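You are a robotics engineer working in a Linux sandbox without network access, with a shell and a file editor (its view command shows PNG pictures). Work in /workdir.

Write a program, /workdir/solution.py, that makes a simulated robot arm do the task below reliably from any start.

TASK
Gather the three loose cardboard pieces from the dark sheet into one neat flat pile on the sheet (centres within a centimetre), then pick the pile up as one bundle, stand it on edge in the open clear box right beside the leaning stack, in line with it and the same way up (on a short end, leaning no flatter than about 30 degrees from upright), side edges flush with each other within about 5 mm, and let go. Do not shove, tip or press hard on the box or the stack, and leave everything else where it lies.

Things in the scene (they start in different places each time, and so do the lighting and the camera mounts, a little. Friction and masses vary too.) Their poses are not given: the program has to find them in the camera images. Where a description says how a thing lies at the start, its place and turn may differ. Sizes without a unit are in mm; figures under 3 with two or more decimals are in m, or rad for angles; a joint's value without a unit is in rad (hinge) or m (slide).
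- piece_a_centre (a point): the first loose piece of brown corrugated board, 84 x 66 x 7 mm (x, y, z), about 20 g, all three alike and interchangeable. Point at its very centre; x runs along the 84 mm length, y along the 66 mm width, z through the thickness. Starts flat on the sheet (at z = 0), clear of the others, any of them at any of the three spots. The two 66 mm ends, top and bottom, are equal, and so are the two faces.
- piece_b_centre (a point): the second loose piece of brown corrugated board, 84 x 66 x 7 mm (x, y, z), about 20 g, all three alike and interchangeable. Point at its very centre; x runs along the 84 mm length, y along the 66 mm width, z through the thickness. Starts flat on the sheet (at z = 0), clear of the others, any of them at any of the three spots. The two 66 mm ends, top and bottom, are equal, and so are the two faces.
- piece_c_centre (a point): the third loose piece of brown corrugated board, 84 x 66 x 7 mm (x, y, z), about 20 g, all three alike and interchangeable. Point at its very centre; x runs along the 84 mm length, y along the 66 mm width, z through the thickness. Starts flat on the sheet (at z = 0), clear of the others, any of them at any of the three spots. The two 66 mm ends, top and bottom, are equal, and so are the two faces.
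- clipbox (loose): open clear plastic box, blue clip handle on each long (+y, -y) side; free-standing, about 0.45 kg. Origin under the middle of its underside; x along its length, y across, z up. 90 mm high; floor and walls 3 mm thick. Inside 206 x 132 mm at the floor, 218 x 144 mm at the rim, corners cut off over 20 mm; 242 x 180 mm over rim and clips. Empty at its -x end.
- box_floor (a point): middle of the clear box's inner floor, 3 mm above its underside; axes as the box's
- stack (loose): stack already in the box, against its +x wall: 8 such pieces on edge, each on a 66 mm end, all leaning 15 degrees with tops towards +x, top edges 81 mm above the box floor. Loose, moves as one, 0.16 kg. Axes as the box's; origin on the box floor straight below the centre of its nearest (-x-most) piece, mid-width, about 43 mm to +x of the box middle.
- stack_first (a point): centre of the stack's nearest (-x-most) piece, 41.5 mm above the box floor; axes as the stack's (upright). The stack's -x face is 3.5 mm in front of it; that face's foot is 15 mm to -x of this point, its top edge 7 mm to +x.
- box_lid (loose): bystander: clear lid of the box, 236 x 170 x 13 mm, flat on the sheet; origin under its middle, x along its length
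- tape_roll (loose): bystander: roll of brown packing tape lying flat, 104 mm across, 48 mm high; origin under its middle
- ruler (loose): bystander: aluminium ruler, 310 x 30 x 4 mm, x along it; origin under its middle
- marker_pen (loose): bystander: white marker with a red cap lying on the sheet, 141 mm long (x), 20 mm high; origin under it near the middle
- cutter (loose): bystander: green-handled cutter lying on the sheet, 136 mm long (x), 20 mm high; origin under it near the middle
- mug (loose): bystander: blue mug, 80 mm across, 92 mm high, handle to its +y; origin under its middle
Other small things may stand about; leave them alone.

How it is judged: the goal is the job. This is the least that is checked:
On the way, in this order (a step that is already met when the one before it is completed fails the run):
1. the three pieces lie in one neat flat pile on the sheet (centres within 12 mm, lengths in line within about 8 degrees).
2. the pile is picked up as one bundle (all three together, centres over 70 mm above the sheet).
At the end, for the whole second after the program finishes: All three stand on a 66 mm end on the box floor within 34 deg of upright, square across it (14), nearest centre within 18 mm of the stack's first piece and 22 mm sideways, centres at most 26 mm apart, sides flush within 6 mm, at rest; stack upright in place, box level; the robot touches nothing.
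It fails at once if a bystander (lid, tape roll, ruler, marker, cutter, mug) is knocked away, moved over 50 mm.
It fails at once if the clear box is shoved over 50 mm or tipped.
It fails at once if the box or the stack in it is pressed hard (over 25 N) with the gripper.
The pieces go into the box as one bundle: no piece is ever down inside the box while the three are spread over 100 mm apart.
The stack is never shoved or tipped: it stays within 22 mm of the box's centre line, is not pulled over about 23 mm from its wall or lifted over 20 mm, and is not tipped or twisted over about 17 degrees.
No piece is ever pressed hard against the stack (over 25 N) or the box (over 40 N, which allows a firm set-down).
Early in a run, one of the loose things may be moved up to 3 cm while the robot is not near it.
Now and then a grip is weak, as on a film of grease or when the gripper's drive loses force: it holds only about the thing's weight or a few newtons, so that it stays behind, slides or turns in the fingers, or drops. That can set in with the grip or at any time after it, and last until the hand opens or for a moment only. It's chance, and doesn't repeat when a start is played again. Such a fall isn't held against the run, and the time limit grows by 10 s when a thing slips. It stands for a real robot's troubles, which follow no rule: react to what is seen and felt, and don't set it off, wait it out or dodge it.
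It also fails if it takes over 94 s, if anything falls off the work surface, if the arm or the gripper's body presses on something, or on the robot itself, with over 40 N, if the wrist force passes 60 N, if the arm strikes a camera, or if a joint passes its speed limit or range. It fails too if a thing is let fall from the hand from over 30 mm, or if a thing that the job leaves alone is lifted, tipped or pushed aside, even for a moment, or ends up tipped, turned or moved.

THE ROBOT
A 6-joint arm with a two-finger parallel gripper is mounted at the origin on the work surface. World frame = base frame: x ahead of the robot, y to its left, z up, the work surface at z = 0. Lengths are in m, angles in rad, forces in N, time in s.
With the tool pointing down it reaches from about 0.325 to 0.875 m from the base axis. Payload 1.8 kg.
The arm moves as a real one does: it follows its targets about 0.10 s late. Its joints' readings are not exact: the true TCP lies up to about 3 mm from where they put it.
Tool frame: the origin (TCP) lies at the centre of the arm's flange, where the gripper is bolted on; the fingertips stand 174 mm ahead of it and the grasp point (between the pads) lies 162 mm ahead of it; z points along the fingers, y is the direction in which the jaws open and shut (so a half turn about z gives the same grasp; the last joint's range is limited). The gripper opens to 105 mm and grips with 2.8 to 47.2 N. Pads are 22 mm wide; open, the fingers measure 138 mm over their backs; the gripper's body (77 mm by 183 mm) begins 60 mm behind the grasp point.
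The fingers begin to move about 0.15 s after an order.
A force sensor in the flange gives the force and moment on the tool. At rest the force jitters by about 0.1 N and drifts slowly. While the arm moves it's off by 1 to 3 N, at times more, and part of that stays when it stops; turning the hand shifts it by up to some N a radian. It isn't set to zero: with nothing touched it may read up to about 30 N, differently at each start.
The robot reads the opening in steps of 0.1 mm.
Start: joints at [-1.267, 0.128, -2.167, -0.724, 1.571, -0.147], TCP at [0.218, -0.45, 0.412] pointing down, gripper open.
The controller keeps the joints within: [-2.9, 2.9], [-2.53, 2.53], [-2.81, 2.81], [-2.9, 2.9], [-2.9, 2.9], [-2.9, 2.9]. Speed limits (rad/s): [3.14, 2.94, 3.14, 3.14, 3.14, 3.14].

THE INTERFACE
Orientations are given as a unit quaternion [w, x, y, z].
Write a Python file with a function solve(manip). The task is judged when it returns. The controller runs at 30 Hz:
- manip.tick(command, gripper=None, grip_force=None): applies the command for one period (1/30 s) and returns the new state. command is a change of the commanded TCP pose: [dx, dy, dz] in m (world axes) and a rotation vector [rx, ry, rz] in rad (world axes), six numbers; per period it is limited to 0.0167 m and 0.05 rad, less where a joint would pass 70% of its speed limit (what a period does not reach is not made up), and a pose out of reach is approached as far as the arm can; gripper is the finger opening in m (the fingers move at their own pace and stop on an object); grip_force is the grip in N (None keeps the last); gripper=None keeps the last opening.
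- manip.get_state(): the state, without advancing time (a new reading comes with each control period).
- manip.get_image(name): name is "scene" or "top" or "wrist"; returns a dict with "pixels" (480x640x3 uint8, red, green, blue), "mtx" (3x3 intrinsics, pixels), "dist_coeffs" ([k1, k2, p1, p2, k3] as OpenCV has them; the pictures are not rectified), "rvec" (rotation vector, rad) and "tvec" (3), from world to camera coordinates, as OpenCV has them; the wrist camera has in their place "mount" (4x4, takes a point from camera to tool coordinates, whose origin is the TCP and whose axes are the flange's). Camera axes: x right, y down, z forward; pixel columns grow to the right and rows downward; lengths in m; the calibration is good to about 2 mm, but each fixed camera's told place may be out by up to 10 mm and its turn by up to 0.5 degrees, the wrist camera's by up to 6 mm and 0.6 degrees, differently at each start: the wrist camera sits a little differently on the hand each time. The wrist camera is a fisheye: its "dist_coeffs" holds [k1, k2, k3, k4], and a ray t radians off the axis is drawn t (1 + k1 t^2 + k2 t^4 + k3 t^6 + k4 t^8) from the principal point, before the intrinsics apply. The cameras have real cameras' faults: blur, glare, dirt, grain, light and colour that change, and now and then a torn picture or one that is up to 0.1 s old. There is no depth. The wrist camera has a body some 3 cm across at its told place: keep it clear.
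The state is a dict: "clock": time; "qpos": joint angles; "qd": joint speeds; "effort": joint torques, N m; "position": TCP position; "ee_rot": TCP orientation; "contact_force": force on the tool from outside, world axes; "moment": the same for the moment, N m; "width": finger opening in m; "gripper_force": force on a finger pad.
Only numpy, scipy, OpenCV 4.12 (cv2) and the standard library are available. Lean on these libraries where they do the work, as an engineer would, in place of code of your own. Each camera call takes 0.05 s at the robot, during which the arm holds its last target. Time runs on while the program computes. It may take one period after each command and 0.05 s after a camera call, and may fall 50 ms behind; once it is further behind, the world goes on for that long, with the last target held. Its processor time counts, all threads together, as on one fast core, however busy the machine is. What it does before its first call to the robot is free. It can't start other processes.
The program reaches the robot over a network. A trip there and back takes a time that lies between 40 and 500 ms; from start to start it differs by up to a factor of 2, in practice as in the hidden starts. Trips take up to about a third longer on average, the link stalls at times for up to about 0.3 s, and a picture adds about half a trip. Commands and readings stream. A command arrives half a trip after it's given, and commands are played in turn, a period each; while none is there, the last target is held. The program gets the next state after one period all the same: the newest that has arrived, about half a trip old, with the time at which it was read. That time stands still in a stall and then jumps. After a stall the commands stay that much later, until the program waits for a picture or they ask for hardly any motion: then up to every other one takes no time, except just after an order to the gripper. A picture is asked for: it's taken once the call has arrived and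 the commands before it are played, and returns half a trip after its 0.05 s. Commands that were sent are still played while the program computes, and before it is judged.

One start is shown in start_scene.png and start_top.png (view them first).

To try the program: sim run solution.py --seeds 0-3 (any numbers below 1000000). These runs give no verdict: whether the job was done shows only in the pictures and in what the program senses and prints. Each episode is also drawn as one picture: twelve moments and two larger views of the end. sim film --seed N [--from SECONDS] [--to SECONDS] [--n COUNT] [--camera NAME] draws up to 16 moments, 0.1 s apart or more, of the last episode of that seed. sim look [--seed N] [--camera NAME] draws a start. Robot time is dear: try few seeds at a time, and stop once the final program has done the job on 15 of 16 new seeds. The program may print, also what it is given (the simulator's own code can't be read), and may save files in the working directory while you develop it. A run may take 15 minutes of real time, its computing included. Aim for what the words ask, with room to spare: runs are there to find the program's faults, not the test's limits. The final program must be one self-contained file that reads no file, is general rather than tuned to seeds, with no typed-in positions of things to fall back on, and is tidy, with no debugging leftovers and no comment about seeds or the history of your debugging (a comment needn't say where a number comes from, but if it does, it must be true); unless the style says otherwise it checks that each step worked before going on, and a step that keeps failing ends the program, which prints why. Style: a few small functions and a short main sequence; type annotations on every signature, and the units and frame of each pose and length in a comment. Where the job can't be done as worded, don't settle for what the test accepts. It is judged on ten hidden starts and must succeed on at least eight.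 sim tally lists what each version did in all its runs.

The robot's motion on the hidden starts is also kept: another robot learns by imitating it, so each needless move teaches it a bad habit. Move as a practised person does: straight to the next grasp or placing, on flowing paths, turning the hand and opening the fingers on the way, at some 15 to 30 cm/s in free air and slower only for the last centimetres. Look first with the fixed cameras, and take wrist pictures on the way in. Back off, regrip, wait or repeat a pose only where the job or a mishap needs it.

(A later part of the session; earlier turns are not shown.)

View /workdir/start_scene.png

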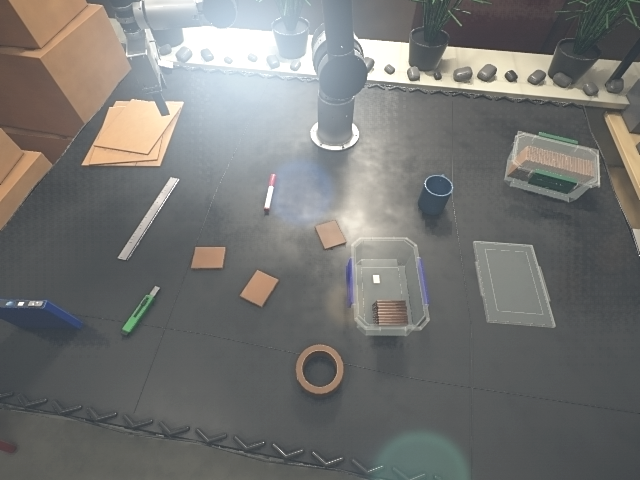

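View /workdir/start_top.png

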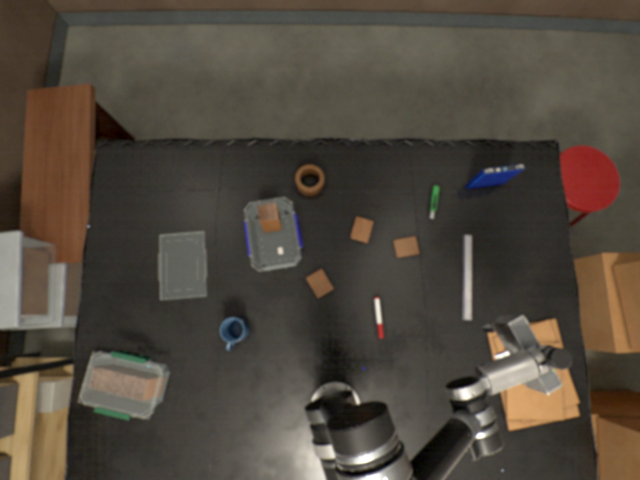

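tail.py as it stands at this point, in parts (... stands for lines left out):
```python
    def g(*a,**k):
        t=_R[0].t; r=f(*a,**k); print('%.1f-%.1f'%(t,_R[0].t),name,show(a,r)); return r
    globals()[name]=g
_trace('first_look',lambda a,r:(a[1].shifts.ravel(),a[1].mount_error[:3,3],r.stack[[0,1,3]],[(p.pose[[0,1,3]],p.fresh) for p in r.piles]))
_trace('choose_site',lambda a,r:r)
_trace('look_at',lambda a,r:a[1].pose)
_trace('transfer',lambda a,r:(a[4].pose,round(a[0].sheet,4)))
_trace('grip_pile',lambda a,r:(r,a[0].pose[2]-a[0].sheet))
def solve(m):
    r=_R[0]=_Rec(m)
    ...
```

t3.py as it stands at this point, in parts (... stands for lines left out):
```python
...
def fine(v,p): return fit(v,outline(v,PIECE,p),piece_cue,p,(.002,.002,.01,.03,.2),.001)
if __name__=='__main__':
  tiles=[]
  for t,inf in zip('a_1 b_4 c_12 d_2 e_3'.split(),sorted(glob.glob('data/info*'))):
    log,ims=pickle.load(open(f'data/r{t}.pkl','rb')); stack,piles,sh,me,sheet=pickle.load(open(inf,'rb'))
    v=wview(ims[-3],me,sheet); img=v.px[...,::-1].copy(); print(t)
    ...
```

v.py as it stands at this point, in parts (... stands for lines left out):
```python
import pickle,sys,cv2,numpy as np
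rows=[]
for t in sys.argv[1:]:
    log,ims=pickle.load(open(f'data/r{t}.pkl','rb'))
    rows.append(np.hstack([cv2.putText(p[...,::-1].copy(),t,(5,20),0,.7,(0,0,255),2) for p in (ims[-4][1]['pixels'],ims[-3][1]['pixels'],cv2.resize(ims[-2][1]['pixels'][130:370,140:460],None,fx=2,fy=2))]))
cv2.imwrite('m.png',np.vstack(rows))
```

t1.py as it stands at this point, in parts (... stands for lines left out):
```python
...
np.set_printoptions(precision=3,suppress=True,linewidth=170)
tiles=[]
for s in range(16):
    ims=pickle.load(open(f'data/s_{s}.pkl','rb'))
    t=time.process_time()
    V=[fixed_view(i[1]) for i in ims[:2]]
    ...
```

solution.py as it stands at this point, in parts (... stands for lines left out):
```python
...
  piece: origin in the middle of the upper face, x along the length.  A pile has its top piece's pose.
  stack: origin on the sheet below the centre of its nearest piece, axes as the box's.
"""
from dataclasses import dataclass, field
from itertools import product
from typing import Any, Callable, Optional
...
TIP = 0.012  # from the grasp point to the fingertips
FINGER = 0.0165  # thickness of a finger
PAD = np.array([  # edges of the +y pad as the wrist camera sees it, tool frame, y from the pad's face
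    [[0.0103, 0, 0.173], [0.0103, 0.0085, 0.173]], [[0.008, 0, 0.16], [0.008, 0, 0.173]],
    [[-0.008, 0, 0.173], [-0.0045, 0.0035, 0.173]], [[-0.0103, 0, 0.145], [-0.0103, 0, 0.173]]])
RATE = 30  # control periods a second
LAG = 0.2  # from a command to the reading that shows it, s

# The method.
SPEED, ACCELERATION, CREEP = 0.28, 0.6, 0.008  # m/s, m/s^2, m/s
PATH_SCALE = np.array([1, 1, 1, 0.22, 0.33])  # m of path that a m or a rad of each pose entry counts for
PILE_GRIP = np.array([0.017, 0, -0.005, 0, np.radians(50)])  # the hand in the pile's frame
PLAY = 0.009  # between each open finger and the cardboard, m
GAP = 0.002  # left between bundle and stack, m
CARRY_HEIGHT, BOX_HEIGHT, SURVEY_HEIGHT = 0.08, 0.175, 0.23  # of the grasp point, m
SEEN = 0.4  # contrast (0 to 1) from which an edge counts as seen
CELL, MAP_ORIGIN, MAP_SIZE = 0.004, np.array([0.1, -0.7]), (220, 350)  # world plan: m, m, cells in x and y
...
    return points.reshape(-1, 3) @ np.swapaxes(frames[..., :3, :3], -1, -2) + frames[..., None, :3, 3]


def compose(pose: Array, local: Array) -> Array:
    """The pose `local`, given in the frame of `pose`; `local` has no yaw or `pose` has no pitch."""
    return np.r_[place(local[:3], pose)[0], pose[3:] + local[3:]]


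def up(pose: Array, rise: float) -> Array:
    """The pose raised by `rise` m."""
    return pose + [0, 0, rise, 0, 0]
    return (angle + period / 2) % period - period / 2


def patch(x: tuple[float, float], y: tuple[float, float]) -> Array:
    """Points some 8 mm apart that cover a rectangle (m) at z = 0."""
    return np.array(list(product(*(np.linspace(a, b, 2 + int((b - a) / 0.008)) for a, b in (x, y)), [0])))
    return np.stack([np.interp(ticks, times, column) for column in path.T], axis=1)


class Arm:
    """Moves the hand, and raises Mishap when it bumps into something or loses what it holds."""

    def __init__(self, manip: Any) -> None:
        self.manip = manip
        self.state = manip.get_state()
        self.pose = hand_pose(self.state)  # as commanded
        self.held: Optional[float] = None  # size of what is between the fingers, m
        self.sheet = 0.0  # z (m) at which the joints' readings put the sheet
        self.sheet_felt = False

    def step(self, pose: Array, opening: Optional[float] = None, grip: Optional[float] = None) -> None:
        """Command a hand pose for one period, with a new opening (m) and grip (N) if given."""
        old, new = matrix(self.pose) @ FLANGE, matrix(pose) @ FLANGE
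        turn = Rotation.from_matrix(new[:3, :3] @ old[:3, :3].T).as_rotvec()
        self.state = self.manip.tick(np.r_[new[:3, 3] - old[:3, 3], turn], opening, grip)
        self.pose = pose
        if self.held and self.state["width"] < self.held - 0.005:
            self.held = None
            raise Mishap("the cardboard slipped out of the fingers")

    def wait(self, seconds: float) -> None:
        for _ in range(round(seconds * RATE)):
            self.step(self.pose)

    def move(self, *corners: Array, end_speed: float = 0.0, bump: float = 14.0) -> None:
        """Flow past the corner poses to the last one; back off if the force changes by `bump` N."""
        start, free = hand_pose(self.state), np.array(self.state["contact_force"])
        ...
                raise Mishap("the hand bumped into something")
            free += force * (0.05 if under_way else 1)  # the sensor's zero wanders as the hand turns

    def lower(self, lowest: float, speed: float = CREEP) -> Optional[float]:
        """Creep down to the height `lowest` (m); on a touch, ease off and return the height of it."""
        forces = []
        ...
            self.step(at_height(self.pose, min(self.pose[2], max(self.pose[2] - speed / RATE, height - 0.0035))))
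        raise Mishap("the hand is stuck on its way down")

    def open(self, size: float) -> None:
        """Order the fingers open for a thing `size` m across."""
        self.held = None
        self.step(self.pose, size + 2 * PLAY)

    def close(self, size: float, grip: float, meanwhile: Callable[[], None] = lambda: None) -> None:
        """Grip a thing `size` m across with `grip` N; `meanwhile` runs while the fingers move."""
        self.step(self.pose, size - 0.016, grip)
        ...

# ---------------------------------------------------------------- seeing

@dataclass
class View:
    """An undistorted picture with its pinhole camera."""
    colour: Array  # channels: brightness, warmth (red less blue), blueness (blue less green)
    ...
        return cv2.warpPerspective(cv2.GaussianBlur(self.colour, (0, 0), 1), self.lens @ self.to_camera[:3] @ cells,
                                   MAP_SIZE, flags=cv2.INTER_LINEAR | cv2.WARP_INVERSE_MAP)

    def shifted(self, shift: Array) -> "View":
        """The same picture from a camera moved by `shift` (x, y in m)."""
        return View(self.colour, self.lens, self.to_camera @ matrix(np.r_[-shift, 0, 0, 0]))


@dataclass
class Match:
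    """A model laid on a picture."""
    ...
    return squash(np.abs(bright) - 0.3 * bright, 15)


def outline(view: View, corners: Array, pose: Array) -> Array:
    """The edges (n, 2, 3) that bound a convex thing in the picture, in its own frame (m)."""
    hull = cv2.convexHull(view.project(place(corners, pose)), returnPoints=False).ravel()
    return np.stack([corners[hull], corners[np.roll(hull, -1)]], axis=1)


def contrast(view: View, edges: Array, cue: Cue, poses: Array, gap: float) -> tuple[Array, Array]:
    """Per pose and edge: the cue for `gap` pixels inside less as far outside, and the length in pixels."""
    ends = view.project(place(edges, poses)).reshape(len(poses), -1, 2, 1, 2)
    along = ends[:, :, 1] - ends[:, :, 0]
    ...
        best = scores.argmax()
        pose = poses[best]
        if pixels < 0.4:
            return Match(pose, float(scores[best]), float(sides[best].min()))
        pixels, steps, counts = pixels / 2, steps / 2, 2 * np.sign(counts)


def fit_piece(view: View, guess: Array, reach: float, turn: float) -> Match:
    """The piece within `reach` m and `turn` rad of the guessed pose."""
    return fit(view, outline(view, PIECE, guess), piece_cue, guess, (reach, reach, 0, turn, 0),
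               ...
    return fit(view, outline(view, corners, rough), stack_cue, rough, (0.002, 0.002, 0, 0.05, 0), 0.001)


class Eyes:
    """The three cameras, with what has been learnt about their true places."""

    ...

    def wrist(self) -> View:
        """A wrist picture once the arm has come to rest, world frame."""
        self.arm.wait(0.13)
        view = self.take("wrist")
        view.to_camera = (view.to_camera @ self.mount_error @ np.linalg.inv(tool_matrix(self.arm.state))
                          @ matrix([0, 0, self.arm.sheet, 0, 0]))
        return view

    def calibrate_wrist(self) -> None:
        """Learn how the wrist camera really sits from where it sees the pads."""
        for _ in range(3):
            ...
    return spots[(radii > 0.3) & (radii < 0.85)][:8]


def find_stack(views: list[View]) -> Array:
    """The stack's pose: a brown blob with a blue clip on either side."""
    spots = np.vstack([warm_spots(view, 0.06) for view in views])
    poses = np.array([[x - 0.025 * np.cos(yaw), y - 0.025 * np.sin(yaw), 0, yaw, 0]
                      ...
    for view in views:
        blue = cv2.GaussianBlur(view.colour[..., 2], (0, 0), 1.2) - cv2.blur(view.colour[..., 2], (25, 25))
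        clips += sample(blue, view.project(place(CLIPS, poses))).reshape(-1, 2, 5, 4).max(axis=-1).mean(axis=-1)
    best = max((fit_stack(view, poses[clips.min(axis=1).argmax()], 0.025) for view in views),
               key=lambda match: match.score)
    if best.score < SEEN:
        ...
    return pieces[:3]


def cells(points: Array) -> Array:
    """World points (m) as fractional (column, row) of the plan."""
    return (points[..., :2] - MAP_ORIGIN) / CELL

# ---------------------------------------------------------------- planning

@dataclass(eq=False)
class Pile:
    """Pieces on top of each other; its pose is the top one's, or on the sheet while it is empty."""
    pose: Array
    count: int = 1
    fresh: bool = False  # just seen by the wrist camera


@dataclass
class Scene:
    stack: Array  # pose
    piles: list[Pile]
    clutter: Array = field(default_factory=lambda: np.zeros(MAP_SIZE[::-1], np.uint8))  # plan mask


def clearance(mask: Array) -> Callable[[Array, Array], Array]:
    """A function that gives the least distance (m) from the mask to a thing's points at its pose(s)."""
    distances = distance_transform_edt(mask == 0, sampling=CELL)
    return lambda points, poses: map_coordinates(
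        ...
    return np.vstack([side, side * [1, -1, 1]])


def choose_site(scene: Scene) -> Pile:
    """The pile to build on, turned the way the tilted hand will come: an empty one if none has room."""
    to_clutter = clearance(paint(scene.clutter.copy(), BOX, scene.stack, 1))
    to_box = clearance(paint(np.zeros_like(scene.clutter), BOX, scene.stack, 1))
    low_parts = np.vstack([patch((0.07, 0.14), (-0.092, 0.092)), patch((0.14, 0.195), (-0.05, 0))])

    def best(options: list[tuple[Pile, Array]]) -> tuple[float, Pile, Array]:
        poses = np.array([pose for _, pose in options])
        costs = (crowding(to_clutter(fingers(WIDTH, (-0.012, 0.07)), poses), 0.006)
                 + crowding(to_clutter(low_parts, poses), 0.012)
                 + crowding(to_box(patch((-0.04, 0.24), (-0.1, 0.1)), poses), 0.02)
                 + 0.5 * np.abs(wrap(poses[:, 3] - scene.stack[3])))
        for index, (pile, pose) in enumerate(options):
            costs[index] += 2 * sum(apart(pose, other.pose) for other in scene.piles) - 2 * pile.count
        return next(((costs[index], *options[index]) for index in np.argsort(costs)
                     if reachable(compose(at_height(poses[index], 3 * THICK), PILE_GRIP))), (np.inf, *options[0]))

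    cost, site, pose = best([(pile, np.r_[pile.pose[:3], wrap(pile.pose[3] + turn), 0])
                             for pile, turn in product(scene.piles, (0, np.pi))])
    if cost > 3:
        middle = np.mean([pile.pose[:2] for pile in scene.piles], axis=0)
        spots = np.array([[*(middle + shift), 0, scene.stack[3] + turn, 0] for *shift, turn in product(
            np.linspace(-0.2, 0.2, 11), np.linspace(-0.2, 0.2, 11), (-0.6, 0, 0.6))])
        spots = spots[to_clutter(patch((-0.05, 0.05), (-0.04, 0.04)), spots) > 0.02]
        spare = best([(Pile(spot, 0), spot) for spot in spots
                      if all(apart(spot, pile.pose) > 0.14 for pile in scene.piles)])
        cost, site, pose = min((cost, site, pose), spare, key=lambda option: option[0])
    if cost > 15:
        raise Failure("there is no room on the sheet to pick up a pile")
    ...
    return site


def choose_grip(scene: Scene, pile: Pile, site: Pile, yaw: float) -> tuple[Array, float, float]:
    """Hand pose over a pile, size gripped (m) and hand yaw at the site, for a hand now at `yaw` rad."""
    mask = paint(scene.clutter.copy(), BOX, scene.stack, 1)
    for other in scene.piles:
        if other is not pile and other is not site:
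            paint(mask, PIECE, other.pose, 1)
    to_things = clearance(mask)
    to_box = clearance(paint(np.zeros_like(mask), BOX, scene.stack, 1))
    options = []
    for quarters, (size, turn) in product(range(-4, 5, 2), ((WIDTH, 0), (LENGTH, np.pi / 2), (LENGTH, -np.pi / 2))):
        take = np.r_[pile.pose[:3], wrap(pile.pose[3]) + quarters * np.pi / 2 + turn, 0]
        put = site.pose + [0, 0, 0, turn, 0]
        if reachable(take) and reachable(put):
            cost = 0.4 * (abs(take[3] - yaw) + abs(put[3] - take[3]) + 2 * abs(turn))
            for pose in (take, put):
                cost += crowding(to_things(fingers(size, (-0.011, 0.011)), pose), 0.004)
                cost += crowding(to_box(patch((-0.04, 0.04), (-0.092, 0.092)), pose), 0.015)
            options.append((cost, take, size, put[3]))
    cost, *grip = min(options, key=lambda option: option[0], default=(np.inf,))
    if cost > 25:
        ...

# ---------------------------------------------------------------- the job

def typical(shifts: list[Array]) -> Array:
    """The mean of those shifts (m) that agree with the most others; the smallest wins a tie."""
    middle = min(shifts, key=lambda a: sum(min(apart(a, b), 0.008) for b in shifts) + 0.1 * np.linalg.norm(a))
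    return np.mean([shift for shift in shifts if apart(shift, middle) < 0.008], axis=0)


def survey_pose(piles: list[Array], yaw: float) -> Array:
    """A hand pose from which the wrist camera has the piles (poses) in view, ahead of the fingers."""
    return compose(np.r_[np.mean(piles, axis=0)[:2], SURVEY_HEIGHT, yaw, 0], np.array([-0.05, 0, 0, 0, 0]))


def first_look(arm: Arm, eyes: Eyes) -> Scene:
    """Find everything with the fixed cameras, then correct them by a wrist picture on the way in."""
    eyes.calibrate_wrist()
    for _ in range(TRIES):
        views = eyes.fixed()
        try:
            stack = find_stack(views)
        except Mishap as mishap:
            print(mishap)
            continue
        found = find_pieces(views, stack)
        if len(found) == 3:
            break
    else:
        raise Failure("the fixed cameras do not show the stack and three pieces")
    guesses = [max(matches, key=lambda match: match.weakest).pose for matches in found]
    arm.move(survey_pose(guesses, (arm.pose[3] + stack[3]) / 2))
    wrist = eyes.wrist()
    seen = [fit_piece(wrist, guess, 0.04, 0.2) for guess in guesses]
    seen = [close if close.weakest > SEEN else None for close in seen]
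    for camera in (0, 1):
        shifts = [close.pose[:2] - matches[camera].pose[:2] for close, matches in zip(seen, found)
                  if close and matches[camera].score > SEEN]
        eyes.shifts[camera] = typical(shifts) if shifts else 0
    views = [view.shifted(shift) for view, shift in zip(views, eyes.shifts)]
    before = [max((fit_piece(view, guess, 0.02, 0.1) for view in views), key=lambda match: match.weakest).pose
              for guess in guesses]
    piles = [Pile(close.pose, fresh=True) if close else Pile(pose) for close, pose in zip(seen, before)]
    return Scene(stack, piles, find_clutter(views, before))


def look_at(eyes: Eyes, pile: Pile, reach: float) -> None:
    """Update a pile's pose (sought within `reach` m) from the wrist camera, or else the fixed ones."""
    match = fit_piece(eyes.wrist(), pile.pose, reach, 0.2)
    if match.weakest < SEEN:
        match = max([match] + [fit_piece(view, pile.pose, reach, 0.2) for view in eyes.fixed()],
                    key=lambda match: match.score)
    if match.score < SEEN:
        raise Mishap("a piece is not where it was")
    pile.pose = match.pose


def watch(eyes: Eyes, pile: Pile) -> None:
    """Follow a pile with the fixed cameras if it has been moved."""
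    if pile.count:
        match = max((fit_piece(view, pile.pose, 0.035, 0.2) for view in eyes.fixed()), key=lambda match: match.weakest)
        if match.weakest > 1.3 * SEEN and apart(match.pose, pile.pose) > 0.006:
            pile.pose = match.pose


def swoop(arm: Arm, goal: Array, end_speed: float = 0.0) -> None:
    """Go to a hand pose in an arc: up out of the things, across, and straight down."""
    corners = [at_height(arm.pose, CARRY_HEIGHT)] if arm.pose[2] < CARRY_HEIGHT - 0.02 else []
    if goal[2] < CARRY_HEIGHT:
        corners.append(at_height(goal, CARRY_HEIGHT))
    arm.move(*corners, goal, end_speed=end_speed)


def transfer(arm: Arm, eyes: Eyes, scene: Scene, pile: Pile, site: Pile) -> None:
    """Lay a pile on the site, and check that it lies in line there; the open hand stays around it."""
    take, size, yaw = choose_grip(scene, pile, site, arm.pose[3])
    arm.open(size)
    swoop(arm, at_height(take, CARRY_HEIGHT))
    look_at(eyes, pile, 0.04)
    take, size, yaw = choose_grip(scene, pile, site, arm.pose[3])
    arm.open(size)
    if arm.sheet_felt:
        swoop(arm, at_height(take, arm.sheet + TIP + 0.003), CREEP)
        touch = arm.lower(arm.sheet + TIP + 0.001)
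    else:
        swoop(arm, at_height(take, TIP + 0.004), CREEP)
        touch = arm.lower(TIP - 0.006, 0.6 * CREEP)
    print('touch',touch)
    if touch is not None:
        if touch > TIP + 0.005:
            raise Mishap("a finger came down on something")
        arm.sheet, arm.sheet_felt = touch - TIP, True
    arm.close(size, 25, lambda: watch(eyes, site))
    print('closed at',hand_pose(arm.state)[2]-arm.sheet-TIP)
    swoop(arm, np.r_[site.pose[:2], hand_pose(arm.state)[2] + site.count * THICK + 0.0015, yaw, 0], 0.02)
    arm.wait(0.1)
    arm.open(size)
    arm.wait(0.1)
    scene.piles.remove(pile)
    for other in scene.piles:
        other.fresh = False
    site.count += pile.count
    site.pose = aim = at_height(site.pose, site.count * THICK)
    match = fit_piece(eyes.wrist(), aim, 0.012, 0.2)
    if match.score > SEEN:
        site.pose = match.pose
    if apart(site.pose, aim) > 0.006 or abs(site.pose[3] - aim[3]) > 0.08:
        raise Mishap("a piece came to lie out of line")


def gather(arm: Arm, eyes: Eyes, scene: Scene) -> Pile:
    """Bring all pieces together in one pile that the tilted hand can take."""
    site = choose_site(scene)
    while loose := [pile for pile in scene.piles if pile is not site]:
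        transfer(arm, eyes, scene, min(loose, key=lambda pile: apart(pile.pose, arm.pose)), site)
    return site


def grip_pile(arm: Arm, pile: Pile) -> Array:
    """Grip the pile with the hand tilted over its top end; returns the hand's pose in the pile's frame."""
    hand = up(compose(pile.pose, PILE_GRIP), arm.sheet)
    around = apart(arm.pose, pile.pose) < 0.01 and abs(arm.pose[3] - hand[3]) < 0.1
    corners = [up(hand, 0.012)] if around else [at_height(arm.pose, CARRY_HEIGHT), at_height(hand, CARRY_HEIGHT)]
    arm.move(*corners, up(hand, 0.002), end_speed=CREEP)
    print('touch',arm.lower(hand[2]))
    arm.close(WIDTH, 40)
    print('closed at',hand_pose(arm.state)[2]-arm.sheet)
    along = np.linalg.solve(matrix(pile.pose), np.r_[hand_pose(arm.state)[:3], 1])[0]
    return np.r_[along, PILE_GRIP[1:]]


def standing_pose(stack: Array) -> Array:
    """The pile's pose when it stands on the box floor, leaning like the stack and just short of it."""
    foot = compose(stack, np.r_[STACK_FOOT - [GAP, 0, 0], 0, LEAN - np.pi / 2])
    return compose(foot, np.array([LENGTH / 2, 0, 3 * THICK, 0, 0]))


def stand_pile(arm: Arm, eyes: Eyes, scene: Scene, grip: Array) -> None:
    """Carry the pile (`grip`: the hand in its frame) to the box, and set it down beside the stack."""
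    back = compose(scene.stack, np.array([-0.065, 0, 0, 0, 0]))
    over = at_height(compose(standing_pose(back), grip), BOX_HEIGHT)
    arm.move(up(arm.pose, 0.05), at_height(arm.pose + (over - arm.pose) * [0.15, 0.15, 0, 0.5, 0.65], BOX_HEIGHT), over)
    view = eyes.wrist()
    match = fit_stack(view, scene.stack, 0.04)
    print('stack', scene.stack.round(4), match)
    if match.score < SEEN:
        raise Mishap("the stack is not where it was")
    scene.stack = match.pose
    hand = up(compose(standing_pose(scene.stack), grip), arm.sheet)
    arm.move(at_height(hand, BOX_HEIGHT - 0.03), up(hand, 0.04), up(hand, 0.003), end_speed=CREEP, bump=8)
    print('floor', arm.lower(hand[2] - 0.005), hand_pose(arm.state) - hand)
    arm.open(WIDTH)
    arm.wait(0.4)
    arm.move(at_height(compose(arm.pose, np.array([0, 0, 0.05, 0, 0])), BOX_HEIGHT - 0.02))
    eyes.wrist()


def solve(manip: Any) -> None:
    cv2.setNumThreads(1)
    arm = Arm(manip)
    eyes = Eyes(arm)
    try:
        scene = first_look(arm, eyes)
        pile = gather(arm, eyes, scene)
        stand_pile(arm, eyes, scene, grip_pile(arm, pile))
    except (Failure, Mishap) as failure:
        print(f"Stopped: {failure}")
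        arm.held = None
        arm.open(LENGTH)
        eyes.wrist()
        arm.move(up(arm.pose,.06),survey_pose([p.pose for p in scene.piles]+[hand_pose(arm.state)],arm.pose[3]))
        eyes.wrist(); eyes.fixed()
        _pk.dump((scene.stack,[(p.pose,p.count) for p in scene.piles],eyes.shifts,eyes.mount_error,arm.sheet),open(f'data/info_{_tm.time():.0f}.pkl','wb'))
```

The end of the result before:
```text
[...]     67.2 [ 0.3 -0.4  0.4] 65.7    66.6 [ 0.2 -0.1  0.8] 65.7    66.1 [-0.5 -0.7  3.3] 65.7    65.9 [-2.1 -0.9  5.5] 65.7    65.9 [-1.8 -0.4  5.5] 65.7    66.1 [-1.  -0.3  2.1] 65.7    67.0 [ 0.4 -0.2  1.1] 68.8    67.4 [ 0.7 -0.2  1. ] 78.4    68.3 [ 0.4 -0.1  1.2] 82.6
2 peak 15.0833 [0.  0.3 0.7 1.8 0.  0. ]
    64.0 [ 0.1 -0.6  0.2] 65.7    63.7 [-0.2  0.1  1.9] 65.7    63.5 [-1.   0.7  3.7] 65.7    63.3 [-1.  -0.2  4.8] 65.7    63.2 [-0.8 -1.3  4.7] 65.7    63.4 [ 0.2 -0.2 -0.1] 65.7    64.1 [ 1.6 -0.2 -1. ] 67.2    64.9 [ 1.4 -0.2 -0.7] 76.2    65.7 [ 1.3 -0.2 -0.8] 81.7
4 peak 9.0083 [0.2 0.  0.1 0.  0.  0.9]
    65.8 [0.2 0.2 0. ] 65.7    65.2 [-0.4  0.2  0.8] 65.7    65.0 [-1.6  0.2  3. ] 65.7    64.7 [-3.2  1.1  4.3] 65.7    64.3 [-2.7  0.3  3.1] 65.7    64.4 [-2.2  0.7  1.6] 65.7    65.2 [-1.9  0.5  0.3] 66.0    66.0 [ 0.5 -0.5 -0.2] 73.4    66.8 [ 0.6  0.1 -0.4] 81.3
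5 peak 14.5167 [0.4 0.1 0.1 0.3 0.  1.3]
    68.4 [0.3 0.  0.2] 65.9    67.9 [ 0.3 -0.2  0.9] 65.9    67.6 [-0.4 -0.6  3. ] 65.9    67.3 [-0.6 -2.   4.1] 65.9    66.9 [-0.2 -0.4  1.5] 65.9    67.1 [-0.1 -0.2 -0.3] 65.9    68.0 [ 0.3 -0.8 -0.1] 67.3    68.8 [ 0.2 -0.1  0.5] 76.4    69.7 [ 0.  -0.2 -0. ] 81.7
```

```bash
cd /workdir; cp solution.py v1.py; python - <<'E'
s=open('solution.py').read()
def rep(a,b):
    global s
    assert s.count(a)==1,a
    s=s.replace(a,b)
def between(a,b,new):
    global s
    i=s.index(a); j=s.index(b,i) if b else len(s); s=s[:i]+new+s[j:]

rep('from dataclasses import dataclass, field','from dataclasses import dataclass')
rep('''    [[0.0103, 0, 0.173], [0.0103, 0.0085, 0.173]], [[0.008, 0, 0.16], [0.008, 0, 0.173]],
    [[-0.008, 0, 0.173], [-0.0045, 0.0035, 0.173]], [[-0.0103, 0, 0.145], [-0.0103, 0, 0.173]]])''',
'''    [[0.0096, 0, 0.173], [0.0096, 0.0085, 0.173]], [[0.0073, 0, 0.16], [0.0073, 0, 0.173]],
    [[-0.0087, 0, 0.173], [-0.0052, 0.0035, 0.173]], [[-0.011, 0, 0.145], [-0.011, 0, 0.173]]])''')
rep('0.22, 0.33]','0.22, 0.38]')
rep('GAP = 0.002 ','GAP = 0.0025 ')
rep('0.08, 0.175, 0.23','0.09, 0.175, 0.23')
rep('TRIES = 6','TRIES = 5')
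rep('''def patch(''','''def solid(count: int) -> Array:
    """Corners (m) of a pile of `count` pieces, in its frame."""
    return np.vstack([PIECE, PIECE - [0, 0, count * THICK]])


def patch(''')
between('class Arm:','    def wait(','''class Arm:
    """Moves the hand, and raises Mishap when it bumps into something or loses what it holds."""

    def __init__(self, manip: Any) -> None:
        self.manip = manip
        self.state = manip.get_state()
        self.pose = hand_pose(self.state)  # as commanded
        self.size = WIDTH  # across the thing the fingers are set for, m
        self.gripped_at: Optional[Array] = None  # hand pose at which the thing now held was gripped
        self.sheet = 0.0  # z (m) at which the joints' readings put the sheet
        self.sheet_felt = False

    def step(self, pose: Array, opening: Optional[float] = None, grip: Optional[float] = None) -> None:
        """Command a hand pose for one period, with a new opening (m) and grip (N) if given."""
        old, new = matrix(self.pose) @ FLANGE, matrix(pose) @ FLANGE
        turn = Rotation.from_matrix(new[:3, :3] @ old[:3, :3].T).as_rotvec()
        self.state = self.manip.tick(np.r_[new[:3, 3] - old[:3, 3], turn], opening, grip)
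        self.pose = pose
        if self.gripped_at is not None and self.state["width"] < self.size - 0.005:
            self.gripped_at = None
            raise Mishap("the cardboard slipped out of the fingers")

''')
rep('''    def wait(self, seconds: float) -> None:
''','''    def wait(self, seconds: float) -> None:
        """Hold the pose."""
''')
between('    def move(self','    def lower(','''    def move(self, *corners: Array, end_speed: float = 0.0, bump: float = 14.0, least_grip: float = 0.0) -> None:
        """Flow past the corner poses to the last one, arriving at `end_speed` m/s.

        Stops short if the force changes by `bump` N or the grip stays under `least_grip` N.
        """
        start, free, weak = hand_pose(self.state), np.array(self.state["contact_force"]), 0
        poses = trajectory(np.array([self.pose, *corners]), end_speed)
        for index, pose in enumerate(poses):
            self.step(pose)
            force = self.state["contact_force"] - free
            under_way = np.linalg.norm(hand_pose(self.state)[:3] - start[:3]) > 0.004
            if under_way and np.linalg.norm(force) > bump:
                for earlier in poses[:index][::-1][:10]:
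                    self.step(earlier)
                raise Mishap("the hand bumped into something")
            free += force * (0.05 if under_way else 1)  # the sensor's zero wanders as the hand turns
            weak = weak + 1 if abs(self.state["gripper_force"]) < least_grip else 0
            if weak > 0.15 * RATE:
                raise Mishap("the grip has gone weak")

''')
between('    def open(self','    def close(','''    def open(self, size: Optional[float] = None) -> None:
        """Order the fingers open for a thing `size` m across, or for the same size as before."""
        self.size, self.gripped_at = size or self.size, None
        self.step(self.pose, self.size + 2 * PLAY)

''')
between('    def close(','# ------','''    def close(self, grip: float, meanwhile: Callable[[], None] = lambda: None) -> None:
        """Grip the thing between the fingers with `grip` N; `meanwhile` runs while they move."""
        self.step(self.pose, self.size - 0.016, grip)
        meanwhile()
        widths = []
        for _ in range(RATE):
            self.step(self.pose)
            widths.append(self.state["width"])
            if len(widths) > 2 and widths[-1] < self.size + PLAY and widths[-3] - widths[-1] < 0.0004:
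                break
        if abs(widths[-1] - self.size) > 0.003:
            raise Mishap(f"the fingers closed to {widths[-1]:.3f} m, not {self.size:.3f} m")
        self.gripped_at = hand_pose(self.state)
        self.gripped_at[3] = self.pose[3]


''')
between('    def shifted(','@dataclass\nclass Match','''    def within(self, frame: Array) -> "View":
        """The same picture for things given in another frame (4x4, from that frame to the present one)."""
        return View(self.colour, self.lens, self.to_camera @ frame)

    def shifted(self, shift: Array) -> "View":
        """The same picture from a camera moved by `shift` (x, y in m)."""
        return self.within(matrix(np.r_[-shift, 0, 0, 0]))


''')
rep('''    pose: Array
    score: float  # mean''','''    view: View
    pose: Array
    score: float  # mean''')
rep('return Match(pose,','return Match(view, pose,')
between('def fit_piece(','class Eyes','''def clearest(matches: list[Match]) -> Match:
    """The match whose edges show best, all of them counting."""
    return max(matches, key=lambda match: match.score + match.weakest)


def fit_piece(view: View, guess: Array, reach: float, turn: float = 0.2) -> Match:
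    """The piece within `reach` m and `turn` rad of the guessed pose."""
    return fit(view, outline(view, PIECE, guess), piece_cue, guess, (reach, reach, 0, turn, 0),
               0.006 if turn > 1 else 0.004)


def fit_height(match: Match) -> Match:
    """A piece's match with its height and pitch set free."""
    edges = outline(match.view, PIECE, match.pose)
    return fit(match.view, edges, piece_cue, match.pose, (0.003, 0.003, 0.011, 0.03, 0.2), 0.0015)


def fit_stack(view: View, guess: Array, reach: float) -> Match:
    """The stack within `reach` m of the guessed pose."""
    rough = fit(view, outline(view, STACK, guess), stack_cue, guess, (reach, reach, 0, 0.2, 0), 0.004).pose
    return fit(view, outline(view, STACK, rough), stack_cue, rough, (0.002, 0.002, 0, 0.05, 0), 0.001)


def sticks_out(match: Match) -> bool:
    """Whether cardboard shows around a piece, beyond what a neat pile beneath it would cover."""
    view, corners = match.view, solid(round(match.pose[2] / THICK))

    def covered(points: Array, margin: float) -> Array:
        """Picture mask of the points' hull (piece frame), widened by `margin` m."""
        pixels = view.project(place(points + margin * np.sign(points) * [1, 1, 0], match.pose))
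        mask = np.zeros(view.colour.shape[:2], np.uint8)
        return cv2.fillConvexPoly(mask, cv2.convexHull(pixels.round().astype(np.int32)), 1) > 0

    hue = cv2.blur(view.colour[..., 1] / (view.colour[..., 0] + 20), (3, 3))
    face = np.median(hue[covered(PIECE, -0.005)])
    sheet = np.median(hue[covered(corners, 0.06) & ~covered(corners, 0.03)])
    ring = hue[covered(corners, 0.01) & ~covered(corners, 0.005)]
    return face - sheet > 0.05 and np.mean(ring > (face + sheet) / 2) > 0.08


''')
between('        self.arm.wait(0.13)','    def calibrate','''        self.arm.wait(0.2)
        view = self.take("wrist")
        return view.within(self.mount_error @ np.linalg.inv(tool_matrix(self.arm.state))
                           @ matrix([0, 0, self.arm.sheet, 0, 0]))

''')
rep('def find_stack(views: list[View]) -> Array:\n    """The stack\'s pose: a brown','def find_stack(views: list[View]) -> Match:\n    """The stack: a brown')
between('    best = max((fit_stack(','def cells(','''    return clearest([fit_stack(view, poses[clips.min(axis=1).argmax()], 0.025) for view in views])


def distinct(matches: list[Match], stack: Array) -> list[Match]:
    """Up to three different pieces outside the box among the matches, the clearest first."""
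    box = place(BOX, stack).mean(axis=0)
    left = [match for match in matches if match.score > 0.5 and apart(match.pose, box) > 0.12]
    pieces: list[Match] = []
    while left and len(pieces) < 3:
        pieces.append(clearest(left))
        left = [match for match in left if apart(match.pose, pieces[-1].pose) > 0.055]
    return pieces


def find_pieces(views: list[View], stack: Array) -> list[Match]:
    """The pieces that lie flat and apart on the sheet."""
    return distinct([fit_piece(view, np.r_[spot, THICK, 0, 0], 0.018, 1.5)
                     for view in views for spot in warm_spots(view, THICK)], stack)


def find_tops(views: list[View], stack: Array, near: list[Array]) -> list[Match]:
    """The uppermost pieces of piles and heaps around the poses `near`; the first view is the wrist's."""
    seeds = [(view, spot + shift) for view in views for spot in warm_spots(view, 2 * THICK)
             for shift in (product((-0.03, 0.03), repeat=2) if view is views[0] else [(0, 0)])
             if min(apart(spot, pose) for pose in near) < 0.2]
    matches = [fit_piece(view, np.r_[seed, 2 * THICK, 0, 0], 0.036, 1.5) for view, seed in seeds]
    return distinct([fit_height(match) if match.view is views[0] else match
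                     for match in matches if match.score > SEEN], stack)


''')
between('@dataclass(eq=False)','def clearance(','''@dataclass(eq=False)
class Pile:
    """Pieces lying neatly on each other; its pose is the top one's, or on the sheet while it is empty."""
    pose: Array
    count: int = 1
    on_heap: bool = False  # one piece that lies askew on others


@dataclass
class Scene:
    """What is known of the things."""
    stack: Array  # pose
    piles: list[Pile]
    clutter: Array  # plan mask of the box and of all that is to be left alone


''')
between('def choose_site(','def choose_grip(','''def choose_site(scene: Scene) -> Pile:
    """The pile to build on, turned the way the tilted hand will come: an empty one if none has room."""
    options = [(pile, np.r_[pile.pose[:3], wrap(pile.pose[3] + turn), 0])
               for pile, turn in product(scene.piles, (0, np.pi)) if not pile.on_heap]
    middle, shifts = np.mean([pile.pose[:2] for pile in scene.piles], axis=0), np.linspace(-0.18, 0.18, 7)
    for x, y, turn in product(shifts, shifts, (-0.6, 0, 0.6)):
        spot = np.r_[middle + (x, y), 0, scene.stack[3] + turn, 0]
        if all(apart(spot, pile.pose) > 0.14 + 0.03 * pile.on_heap for pile in scene.piles):
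            options.append((Pile(spot, 0), spot))
    poses = np.array([pose for _, pose in options])
    to_clutter, to_box = clearance(scene.clutter), clearance(paint(np.zeros_like(scene.clutter), BOX, scene.stack, 1))
    pile_and_fingers = np.vstack([patch((-0.03, 0.03), (-0.02, 0.02)), fingers(WIDTH, (-0.012, 0.07))])
    body_and_camera = np.vstack([patch((0.07, 0.14), (-0.092, 0.092)), patch((0.14, 0.195), (-0.05, 0))])
    crowded = (crowding(to_clutter(pile_and_fingers, poses), 0.006)
               + crowding(to_clutter(body_and_camera, poses), 0.012)
               + crowding(to_box(patch((-0.04, 0.24), (-0.1, 0.1)), poses), 0.02))
    effort = [0.5 * abs(wrap(pose[3] - scene.stack[3])) + 2 * sum(apart(pose, other.pose) for other in scene.piles)
              - 4 * pile.count for pile, pose in options]
    for index in np.argsort(crowded + effort):
        site, pose = options[index]
        if crowded[index] < 15 and reachable(compose(at_height(pose, 3 * THICK), PILE_GRIP)):
            site.pose = pose
            return site
    raise Failure("there is no room on the sheet to pick up a pile")


''')
rep('''    mask = paint(scene.clutter.copy(), BOX, scene.stack, 1)
    for other in scene.piles:
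        if other is not pile and other is not site:
            paint(mask, PIECE, other.pose, 1)
    to_things = clearance(mask)
    to_box = clearance(paint(np.zeros_like(mask), BOX, scene.stack, 1))
''','''    mask = scene.clutter.copy()
    for other in scene.piles:
        if other is not pile:
            paint(mask, PIECE, other.pose, 1)
    to_things, to_box = clearance(mask), clearance(paint(np.zeros_like(mask), BOX, scene.stack, 1))
''')
rep('''            for pose in (take, put):
                cost += crowding(to_things(fingers(size, (-0.011, 0.011)), pose), 0.004)
                cost += crowding(to_box(patch((-0.04, 0.04), (-0.092, 0.092)), pose), 0.015)
''','''            both = np.array([take, put])
            cost += sum(crowding(to_things(fingers(size, (-0.011, 0.011)), both), 0.004)
                        + crowding(to_box(patch((-0.04, 0.04), (-0.092, 0.092)), both), 0.015))
''')
between('def typical(',None,'''def typical(shifts: list[Array]) -> Array:
    """The mean of those shifts (m) that agree with the most others; the smallest wins a tie."""
    middle = min(shifts, key=lambda a: sum(min(apart(a, b), 0.005) for b in shifts) + 0.1 * np.linalg.norm(a))
    return np.mean([shift for shift in shifts if apart(shift, middle) < 0.005], axis=0)


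def survey_pose(things: list[Array], yaw: float) -> Array:
    """A hand pose at `yaw` rad from which the wrist camera sees the things (poses) ahead of the fingers."""
    return compose(np.r_[np.mean(things, axis=0)[:2], SURVEY_HEIGHT, yaw, 0], np.array([-0.035, 0, 0, 0, 0]))


def first_look(arm: Arm, eyes: Eyes) -> Scene:
    """Find everything with the fixed cameras, then correct those by a wrist picture on the way in."""
    eyes.calibrate_wrist()
    for _ in range(TRIES):
        views = eyes.fixed()
        stack = find_stack(views)
        guesses = [match.pose for match in find_pieces(views, stack.pose) if match.weakest > SEEN / 2]
        if stack.score > SEEN and len(guesses) == 3:
            break
    else:
        raise Failure("the fixed cameras do not show the stack and three pieces")
    arm.move(survey_pose(guesses, (arm.pose[3] + stack.pose[3]) / 2))
    wrist = eyes.wrist()
    close = [fit_piece(wrist, guess, 0.04) for guess in guesses]
    for camera, view in enumerate(views):
        pairs = zip(close, (fit_piece(view, guess, 0.025) for guess in guesses))
        shifts = [near.pose[:2] - far.pose[:2] for near, far in pairs if near.weakest > SEEN and far.score > SEEN]
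        eyes.shifts[camera] = typical(shifts) if shifts else 0
    views = [view.shifted(shift) for view, shift in zip(views, eyes.shifts)]
    before = [clearest([fit_piece(view, guess, 0.02) for view in views]).pose for guess in guesses]
    stack = clearest([fit_stack(view, stack.pose, 0.02) for view in views])
    piles = [Pile(near.pose if near.weakest > SEEN else far) for near, far in zip(close, before)]
    return Scene(stack.pose, piles, paint(find_clutter(views, before), BOX, stack.pose, 1))


def swoop(arm: Arm, goal: Array, end_speed: float = 0.0) -> None:
    """Go to a hand pose in an arc: up out of the things, across, and straight down."""
    ends = [pose for pose in (arm.pose, goal) if pose[2] < CARRY_HEIGHT - 0.02]
    arm.move(*(at_height(pose, CARRY_HEIGHT) for pose in ends), goal, end_speed=end_speed)


def look_at(eyes: Eyes, pile: Pile, with_height: bool) -> None:
    """Update the pose of the pile beneath the hand from the wrist camera, or else the fixed ones."""
    match = fit_piece(eyes.wrist(), at_height(pile.pose, pile.pose[2]) * [1, 1, 1, 1, 0], 0.012 if with_height else 0.04)
    if with_height:
        match = fit_height(match)
    elif match.weakest < SEEN:
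        match = clearest([match] + [fit_piece(view, pile.pose, 0.04) for view in eyes.fixed()])
    if match.score < SEEN:
        raise Mishap("a piece is not where it was")
    pile.pose = match.pose * [1, 1, 1, 1, 0]


def watch(eyes: Eyes, site: Pile) -> None:
    """Follow the bottom piece with the fixed cameras, in case it has been moved."""
    if site.count == 1:
        matches = [fit_piece(view, site.pose, 0.035) for view in eyes.fixed()]
        seen = [match.pose for match in matches if match.weakest > 0.5]
        print('watch', [(m.pose-site.pose)[[0,1,3]] for m in matches], [round(m.weakest,2) for m in matches])
        if seen and min(apart(pose, site.pose) for pose in seen) > 0.003:
            site.pose = np.mean(seen, axis=0)


def survey(arm: Arm, eyes: Eyes, scene: Scene) -> None:
    """Rise and work out afresh how the pieces lie, after a fall or after taking one off a heap."""
    near = [pile.pose for pile in scene.piles] + [arm.pose]
    arm.move(up(arm.pose, 0.06), survey_pose(near, arm.pose[3]))
    piles, unknown = [], []
    for match in find_tops([eyes.wrist(), *eyes.fixed()], scene.stack, near):
        pile = Pile(match.pose * [1, 1, 1, 1, 0], on_heap=sticks_out(match))
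        same = [old for old in scene.piles if apart(old.pose, pile.pose) < 0.006 and not old.on_heap]
        if not pile.on_heap:
            pile.count = same[0].count if same else 1
            pile.pose = fit_piece(match.view, at_height(pile.pose, pile.count * THICK), 0.008).pose
            unknown += [] if same else [pile]
        piles.append(pile)
        print('  top',match.pose,round(match.score,2),round(match.weakest,2),match.view.lens[0,0],pile.on_heap,pile.count)
    if piles and not any(pile.on_heap for pile in piles) and sum(pile.count for pile in piles) != 3:
        for pile in unknown or piles:  # only a close look tells how many pieces a pile has
            swoop(arm, np.r_[pile.pose[:2], CARRY_HEIGHT, arm.pose[3], 0])
            pile.pose[2] = 2 * THICK
            look_at(eyes, pile, with_height=True)
            print('  count',pile.pose)
            pile.count = int(np.clip(round(pile.pose[2] / THICK), 1, 3))
            pile.pose[2] = pile.count * THICK
    if not any(pile.on_heap for pile in piles) and sum(pile.count for pile in piles) != 3:
        raise Mishap("not all three pieces are to be found on the sheet")
    scene.piles = piles


def reach_down(arm: Arm, take: Array, level: float) -> None:
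    """Bring the fingertips down around a piece whose underside is `level` m above the sheet."""
    goal = arm.sheet + level + TIP + 0.001
    swoop(arm, at_height(take, goal + 0.003), CREEP)
    touch = arm.lower(goal) if arm.sheet_felt else arm.lower(goal - 0.007, 0.6 * CREEP)
    if touch is not None and touch > goal + 0.004:
        raise Mishap("a finger came down on something")
    if not arm.sheet_felt:
        if touch is None:
            raise Mishap("the fingertips did not find the sheet")
        arm.sheet, arm.sheet_felt = touch - TIP, True


def transfer(arm: Arm, eyes: Eyes, scene: Scene, pile: Pile, site: Pile) -> None:
    """Lay a pile on the site, and check that it lies in line there; the open hand stays around it."""
    take, size, _ = choose_grip(scene, pile, site, arm.pose[3])
    if arm.pose[2] > CARRY_HEIGHT:
        arm.open(size)
    swoop(arm, at_height(take, CARRY_HEIGHT))
    look_at(eyes, pile, with_height=pile.on_heap)
    take, size, yaw = choose_grip(scene, pile, site, arm.pose[3])
    level = max(pile.pose[2] - THICK, 0) if pile.on_heap else 0
    arm.open(size)
    reach_down(arm, take, level)
    arm.close(25, lambda: watch(eyes, site))
    drop = THICK if pile.on_heap else 0.0015  # a piece off a heap may hang aslant
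    swoop(arm, np.r_[site.pose[:2], arm.gripped_at[2] - level + site.count * THICK + drop, yaw, 0], 0.02)
    arm.wait(0.1)
    arm.open()
    scene.piles = [other for other in scene.piles if other is not site and (other is not pile or pile.on_heap)] + [site]
    site.count += pile.count
    site.pose = aim = at_height(site.pose, site.count * THICK)
    match = fit_piece(eyes.wrist(), aim, 0.012)
    print('  placed',(match.pose-aim)[[0,1,3]],round(match.score,2),round(match.weakest,2),sticks_out(match))
    if match.score > SEEN:
        site.pose = match.pose
    if site.count > pile.count and (apart(site.pose, aim) > 0.006 or abs(site.pose[3] - aim[3]) > 0.08):
        raise Mishap("a piece came to lie out of line")


def gather(arm: Arm, eyes: Eyes, scene: Scene) -> Pile:
    """Bring all pieces together in one pile that the tilted hand can take."""
    for _ in range(TRIES + 1):
        site = choose_site(scene)
        if site.count == 3:
            return site
        loose = [pile for pile in scene.piles if pile is not site]
        heaped = [pile for pile in loose if pile.on_heap]
        pile = heaped[0] if heaped else min(loose, key=lambda pile: apart(pile.pose, arm.pose))
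        transfer(arm, eyes, scene, pile, site)
        if heaped and site.count < 3:
            survey(arm, eyes, scene)
    raise Failure("the pieces do not come together in one pile")


def grip_pile(arm: Arm, pile: Pile) -> Array:
    """Grip the pile with the hand tilted over its top end; returns the hand's pose in the pile's frame."""
    hand = up(compose(pile.pose, PILE_GRIP), arm.sheet)
    if arm.pose[2] > CARRY_HEIGHT - 0.02 or abs(arm.pose[3] - hand[3]) > 0.1:
        swoop(arm, at_height(pile.pose, CARRY_HEIGHT))
        arm.open(WIDTH)
        corner = up(hand, 0.05)
    else:  # the open fingers are already on either side of it
        corner = up(hand, 0.014)
    arm.move(corner, up(hand, 0.002), end_speed=CREEP)
    touch = arm.lower(hand[2])
    if touch is not None and touch > hand[2] + 0.003:
        raise Mishap("a finger came down on something")
    arm.close(PILE_FORCE)
    return np.r_[np.linalg.solve(matrix(pile.pose), np.r_[arm.gripped_at[:3], 1])[0], PILE_GRIP[1:]]


def standing_hand(stack: Array, grip: Array, gap: float) -> Array:
    """The hand's pose when the pile (`grip`: the hand in its frame) leans like the stack, `gap` m from it."""
    foot = compose(stack, np.r_[STACK_FOOT - [gap, 0, 0], 0, LEAN - np.pi / 2])
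    return compose(foot, grip + [LENGTH / 2, 0, 3 * THICK, 0, 0])


def check_bundle(view: View, arm: Arm, grip: Array) -> None:
    """Check that all three pieces still sit in the hand as gripped, by the bundle's two cross edges."""
    view = view.within(matrix(up(hand_pose(arm.state), -arm.sheet)) @ np.linalg.inv(matrix(grip)))
    edges = outline(view, solid(3), np.zeros(5))
    near, far = (fit(view, edges[np.all(edges[..., [0, 2]] == corner, axis=(1, 2))], stack_cue, np.zeros(5),
                     (0, 0, 0.012, 0, 0), 0.001) for corner in ((LENGTH / 2, -3 * THICK), (-LENGTH / 2, 0)))
    print('  bundle',near.pose[2],round(near.score,2),far.pose[2],round(far.score,2))
    if abs(near.pose[2]) > 0.0035 or near.score < SEEN / 2 or (far.score > SEEN and abs(far.pose[2]) > 0.005):
        raise Mishap("the bundle has shifted in the fingers")


def carry_to_box(arm: Arm, eyes: Eyes, scene: Scene, grip: Array) -> None:
    """Lift the bundle, turning it upright on the way, to where the wrist camera sees it and the stack."""
    over = at_height(standing_hand(scene.stack, grip, 0.06), BOX_HEIGHT)
    high = at_height(arm.pose + (over - arm.pose) * [0.15, 0.15, 0, 0.5, 0.65], BOX_HEIGHT)
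    arm.move(up(arm.pose, 0.05), high, over, least_grip=PILE_FORCE / 4)
    view = eyes.wrist()
    check_bundle(view, arm, grip)
    match = fit_stack(view, scene.stack, 0.036)
    print('  stack', (match.pose-scene.stack)[[0,1,3]], round(match.score,2), round(match.weakest,2))
    if match.score > 0.75 * SEEN:
        scene.stack = match.pose


def set_down(arm: Arm, scene: Scene, grip: Array) -> None:
    """Lower the bundle along the stack to the box floor, let go, and rise out of the box."""
    hand = up(standing_hand(scene.stack, grip, GAP), arm.sheet)
    try:
        arm.move(at_height(hand, BOX_HEIGHT - 0.03), up(hand, 0.04), up(hand, 0.005), end_speed=CREEP, bump=8)
        print('  floor', (arm.lower(hand[2] - 0.005) or 0)-hand[2])
    except Mishap as mishap:
        if arm.gripped_at is not None:
            arm.move(at_height(arm.pose, BOX_HEIGHT))
            raise
        print(f"In the box, {mishap}.")
    arm.open()
    arm.wait(0.35)
    arm.move(at_height(compose(arm.pose, np.array([0, 0, 0.05, 0, 0])), BOX_HEIGHT - 0.02))


def check_standing(eyes: Eyes, scene: Scene) -> None:
    """Check that the stack's near face has come forward by the thickness of the bundle."""
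    expected = 3 * THICK / np.cos(LEAN) + GAP
    view = eyes.wrist().within(matrix(scene.stack))
    guess = np.array([-expected, 0, 0, 0, 0])
    edges = outline(view, STACK[[0, 1, 4, 5]], guess)
    match = fit(view, edges[edges[..., 2].min(axis=1) < 0.01], stack_cue, guess, (0.05, 0.012, 0, 0, 0), 0.002)
    print('  standing',match.pose-guess,round(match.score,2),round(match.weakest,2))
    if match.score < SEEN / 2 or not -0.012 < match.pose[0] + expected < 0.008 or abs(match.pose[1]) > 0.008:
        raise Failure("the three pieces are not seen standing against the stack")


def put_back(arm: Arm) -> None:
    """Lay what is held back where it was gripped, drawing it in from the front in case it hangs down."""
    home = up(arm.gripped_at, 0.003)
    rise = np.clip(arm.pose[2] - home[2], 0.005, 0.075)
    ahead = home + rise * np.array([-0.7 * np.cos(home[3]), -0.7 * np.sin(home[3]), 1, 0, 0])
    high = max(arm.pose[2], ahead[2])
    arm.step(arm.pose, grip=5)
    arm.move(*([at_height(ahead, high)] if apart(arm.pose, home) > 0.05 else []), ahead, home, end_speed=0.02)
    arm.wait(0.1)


def let_go(arm: Arm) -> None:
    """Free the hand after a mishap."""
    if arm.gripped_at is not None:
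        try:
            put_back(arm)
        except Mishap as mishap:
            print(f"While putting it back, {mishap}.")
    arm.open()
    arm.wait(0.3)


def solve(manip: Any) -> None:
    """Do the job, taking it up again after a mishap; prints why if it has to give up."""
    cv2.setNumThreads(1)
    arm = Arm(manip)
    eyes = Eyes(arm)
    try:
        scene = first_look(arm, eyes)
        for attempt in range(TRIES):
            try:
                if attempt:
                    survey(arm, eyes, scene)
                grip = grip_pile(arm, gather(arm, eyes, scene))
                carry_to_box(arm, eyes, scene, grip)
                set_down(arm, scene, grip)
                check_standing(eyes, scene)
                print("Done: the bundle stands against the stack.")
                return
            except Mishap as mishap:
                print(f"Try {attempt + 1}: {mishap}.")
                let_go(arm)
        raise Failure(f"{TRIES} tries went wrong")
    except (Failure, Mishap) as failure:
        print(f"Stopped: {failure}.")
''')
rep('PLAY = 0.009','PILE_FORCE = 40.0  # grip on the three pieces, N\nPLAY = 0.009')
rep('at_height(pile.pose, pile.pose[2]) * [1, 1, 1, 1, 0], 0.012','pile.pose, 0.012')
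open('solution.py','w').write(s)
t=open('tail.py').read()
t=t.replace("(p.pose[[0,1,3]],p.fresh)","p.pose[[0,1,3]]").replace("_trace('choose_site',lambda a,r:r)","_trace('choose_site',lambda a,r:(r.pose[[0,1,3]],r.count))\n_trace('survey',lambda a,r:'')").replace("_trace('grip_pile',lambda a,r:(r,a[0].pose[2]-a[0].sheet))","_trace('grip_pile',lambda a,r:(r[0],a[0].gripped_at[2]-a[0].sheet))")
open('tail.py','w').write(t)
E
cat > t4.py <<'E'
from t3 import *
import solution as S
for t,inf in zip('a_1 b_4 c_12 d_2 e_3'.split(),sorted(glob.glob('data/info*'))):
    log,ims=pickle.load(open(f'data/r{t}.pkl','rb')); stack,piles,sh,me,sheet=pickle.load(open(inf,'rb'))
    V=[wview(ims[-3],me,sheet)]+[Eyes(Fake(r[1],r[2])).take(r[0]).shifted(x) for r,x in zip(ims[-2:],sh)]
    t0=time.process_time(); T=find_tops(V,stack,[p for p,_ in piles]); print(t,round(time.process_time()-t0,2))
    for m in T: print('  ',m.pose*[1e3,1e3,1e3,57,57],round(m.score,2),round(m.weakest,2),V.index(m.view) if 0 else m.view.lens[0,0],sticks_out(m))
for s in range(16):
    ims=pickle.load(open(f'data/s_{s}.pkl','rb')); V=[Eyes(Fake(r[1],r[2])).take(r[0]) for r in ims[:2]]
    t0=time.process_time(); st=find_stack(V); P=find_pieces(V,st.pose); t1=time.process_time()
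    sc=Scene(st.pose,[Pile(m.pose) for m in P],paint(find_clutter(V,[m.pose for m in P]),BOX,st.pose,1)); t2=time.process_time(); site=choose_site(sc); t3=time.process_time()
    G=[choose_grip(sc,p,site,0) for p in sc.piles if p is not site]
    print(s,round(t1-t0,2),round(t3-t2,2),round((time.process_time()-t3)/2,2),[round(m.weakest,2) for m in P],[sticks_out(m) for m in P].count(True),site.pose,site.count,[(round(g[0][3],2),g[1]) for g in G])
E
OMP_NUM_THREADS=1 python t4.py | sed 's/np.float64//g'
```

```text
a_1 0.75
   [461.   -41.5   14.     3.21   0.  ] 0.83 0.82 348.66666666666663 False
   [ 648.75 -229.5    14.    -53.44    0.  ] 0.82 0.81 348.66666666666663 False
b_4 0.3
   [ 504.25 -120.25   14.     49.16    0.  ] 0.79 0.77 348.66666666666663 True
c_12 0.46
   [433.69 -11.37  14.   -25.12  -6.41] 0.67 0.49 419.3 True
d_2 0.35
   [499.31 -99.62  16.34 -26.72   1.6 ] 0.65 0.41 419.3 True
   [440.25 -65.75  14.   -21.37   0.  ] 0.62 0.13 348.66666666666663 True
e_3 0.31
   [484.25 -53.5   14.     3.21   0.  ] 0.83 0.82 348.66666666666663 True
   [491.75   2.5   14.    -1.07   0.  ] 0.56 0.31 332.2857142857143 False
0 0.14 0.01 0.01 [0.78, 0.76, 0.76] 0 [ 0.61 -0.12  0.01 -0.47  0.  ] 1 [((0.88), 0.084), ((-0.43), 0.066)]
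1 0.13 0.01 0.01 [0.83, 0.83, 0.82] 0 [ 0.47 -0.04  0.01  0.06  0.  ] 1 [((-1.31), 0.066), ((-0.96), 0.066)]
2 0.14 0.01 0.01 [0.83, 0.8, 0.74] 0 [ 0.44 -0.05  0.01 -0.36  0.  ] 1 [((-1.52), 0.066), ((-0.49), 0.066)]
3 0.13 0.01 0.01 [0.82, 0.81, 0.76] 0 [ 0.48 -0.06  0.01  0.04  0.  ] 1 [((0.22), 0.084), ((-0.03), 0.084)]
4 0.13 0.01 0.01 [0.82, 0.82, 0.8] 1 [ 0.51 -0.18  0.01  0.94  0.  ] 1 [((0.26), 0.084), ((-0.02), 0.066)]
5 0.14 0.01 0.01 [0.82, 0.82, 0.82] 3 [ 0.54 -0.06  0.01 -2.    0.  ] 1 [((-1.52), 0.066), ((-0.38), 0.066)]
6 0.14 0.01 0.01 [0.78, 0.78, 0.78] 0 [ 0.62 -0.17  0.01  0.11  0.  ] 1 [((-1.05), 0.066), ((0.49), 0.066)]
7 0.14 0.01 0.01 [0.79, 0.77, 0.75] 0 [ 0.63 -0.15  0.01 -0.13  0.  ] 1 [((1.27), 0.084), ((1.29), 0.084)]
Traceback (most recent call last):
  File "/workdir/t4.py", line 12, in <module>
    G=[choose_grip(sc,p,site,0) for p in sc.piles if p is not site]
       ~~~~~~~~~~~^^^^^^^^^^^^^
  File "/workdir/solution.py", line 593, in choose_grip
    raise Failure("a piece lies where the fingers cannot get at it")
solution.Failure: a piece lies where the fingers cannot get at it
```

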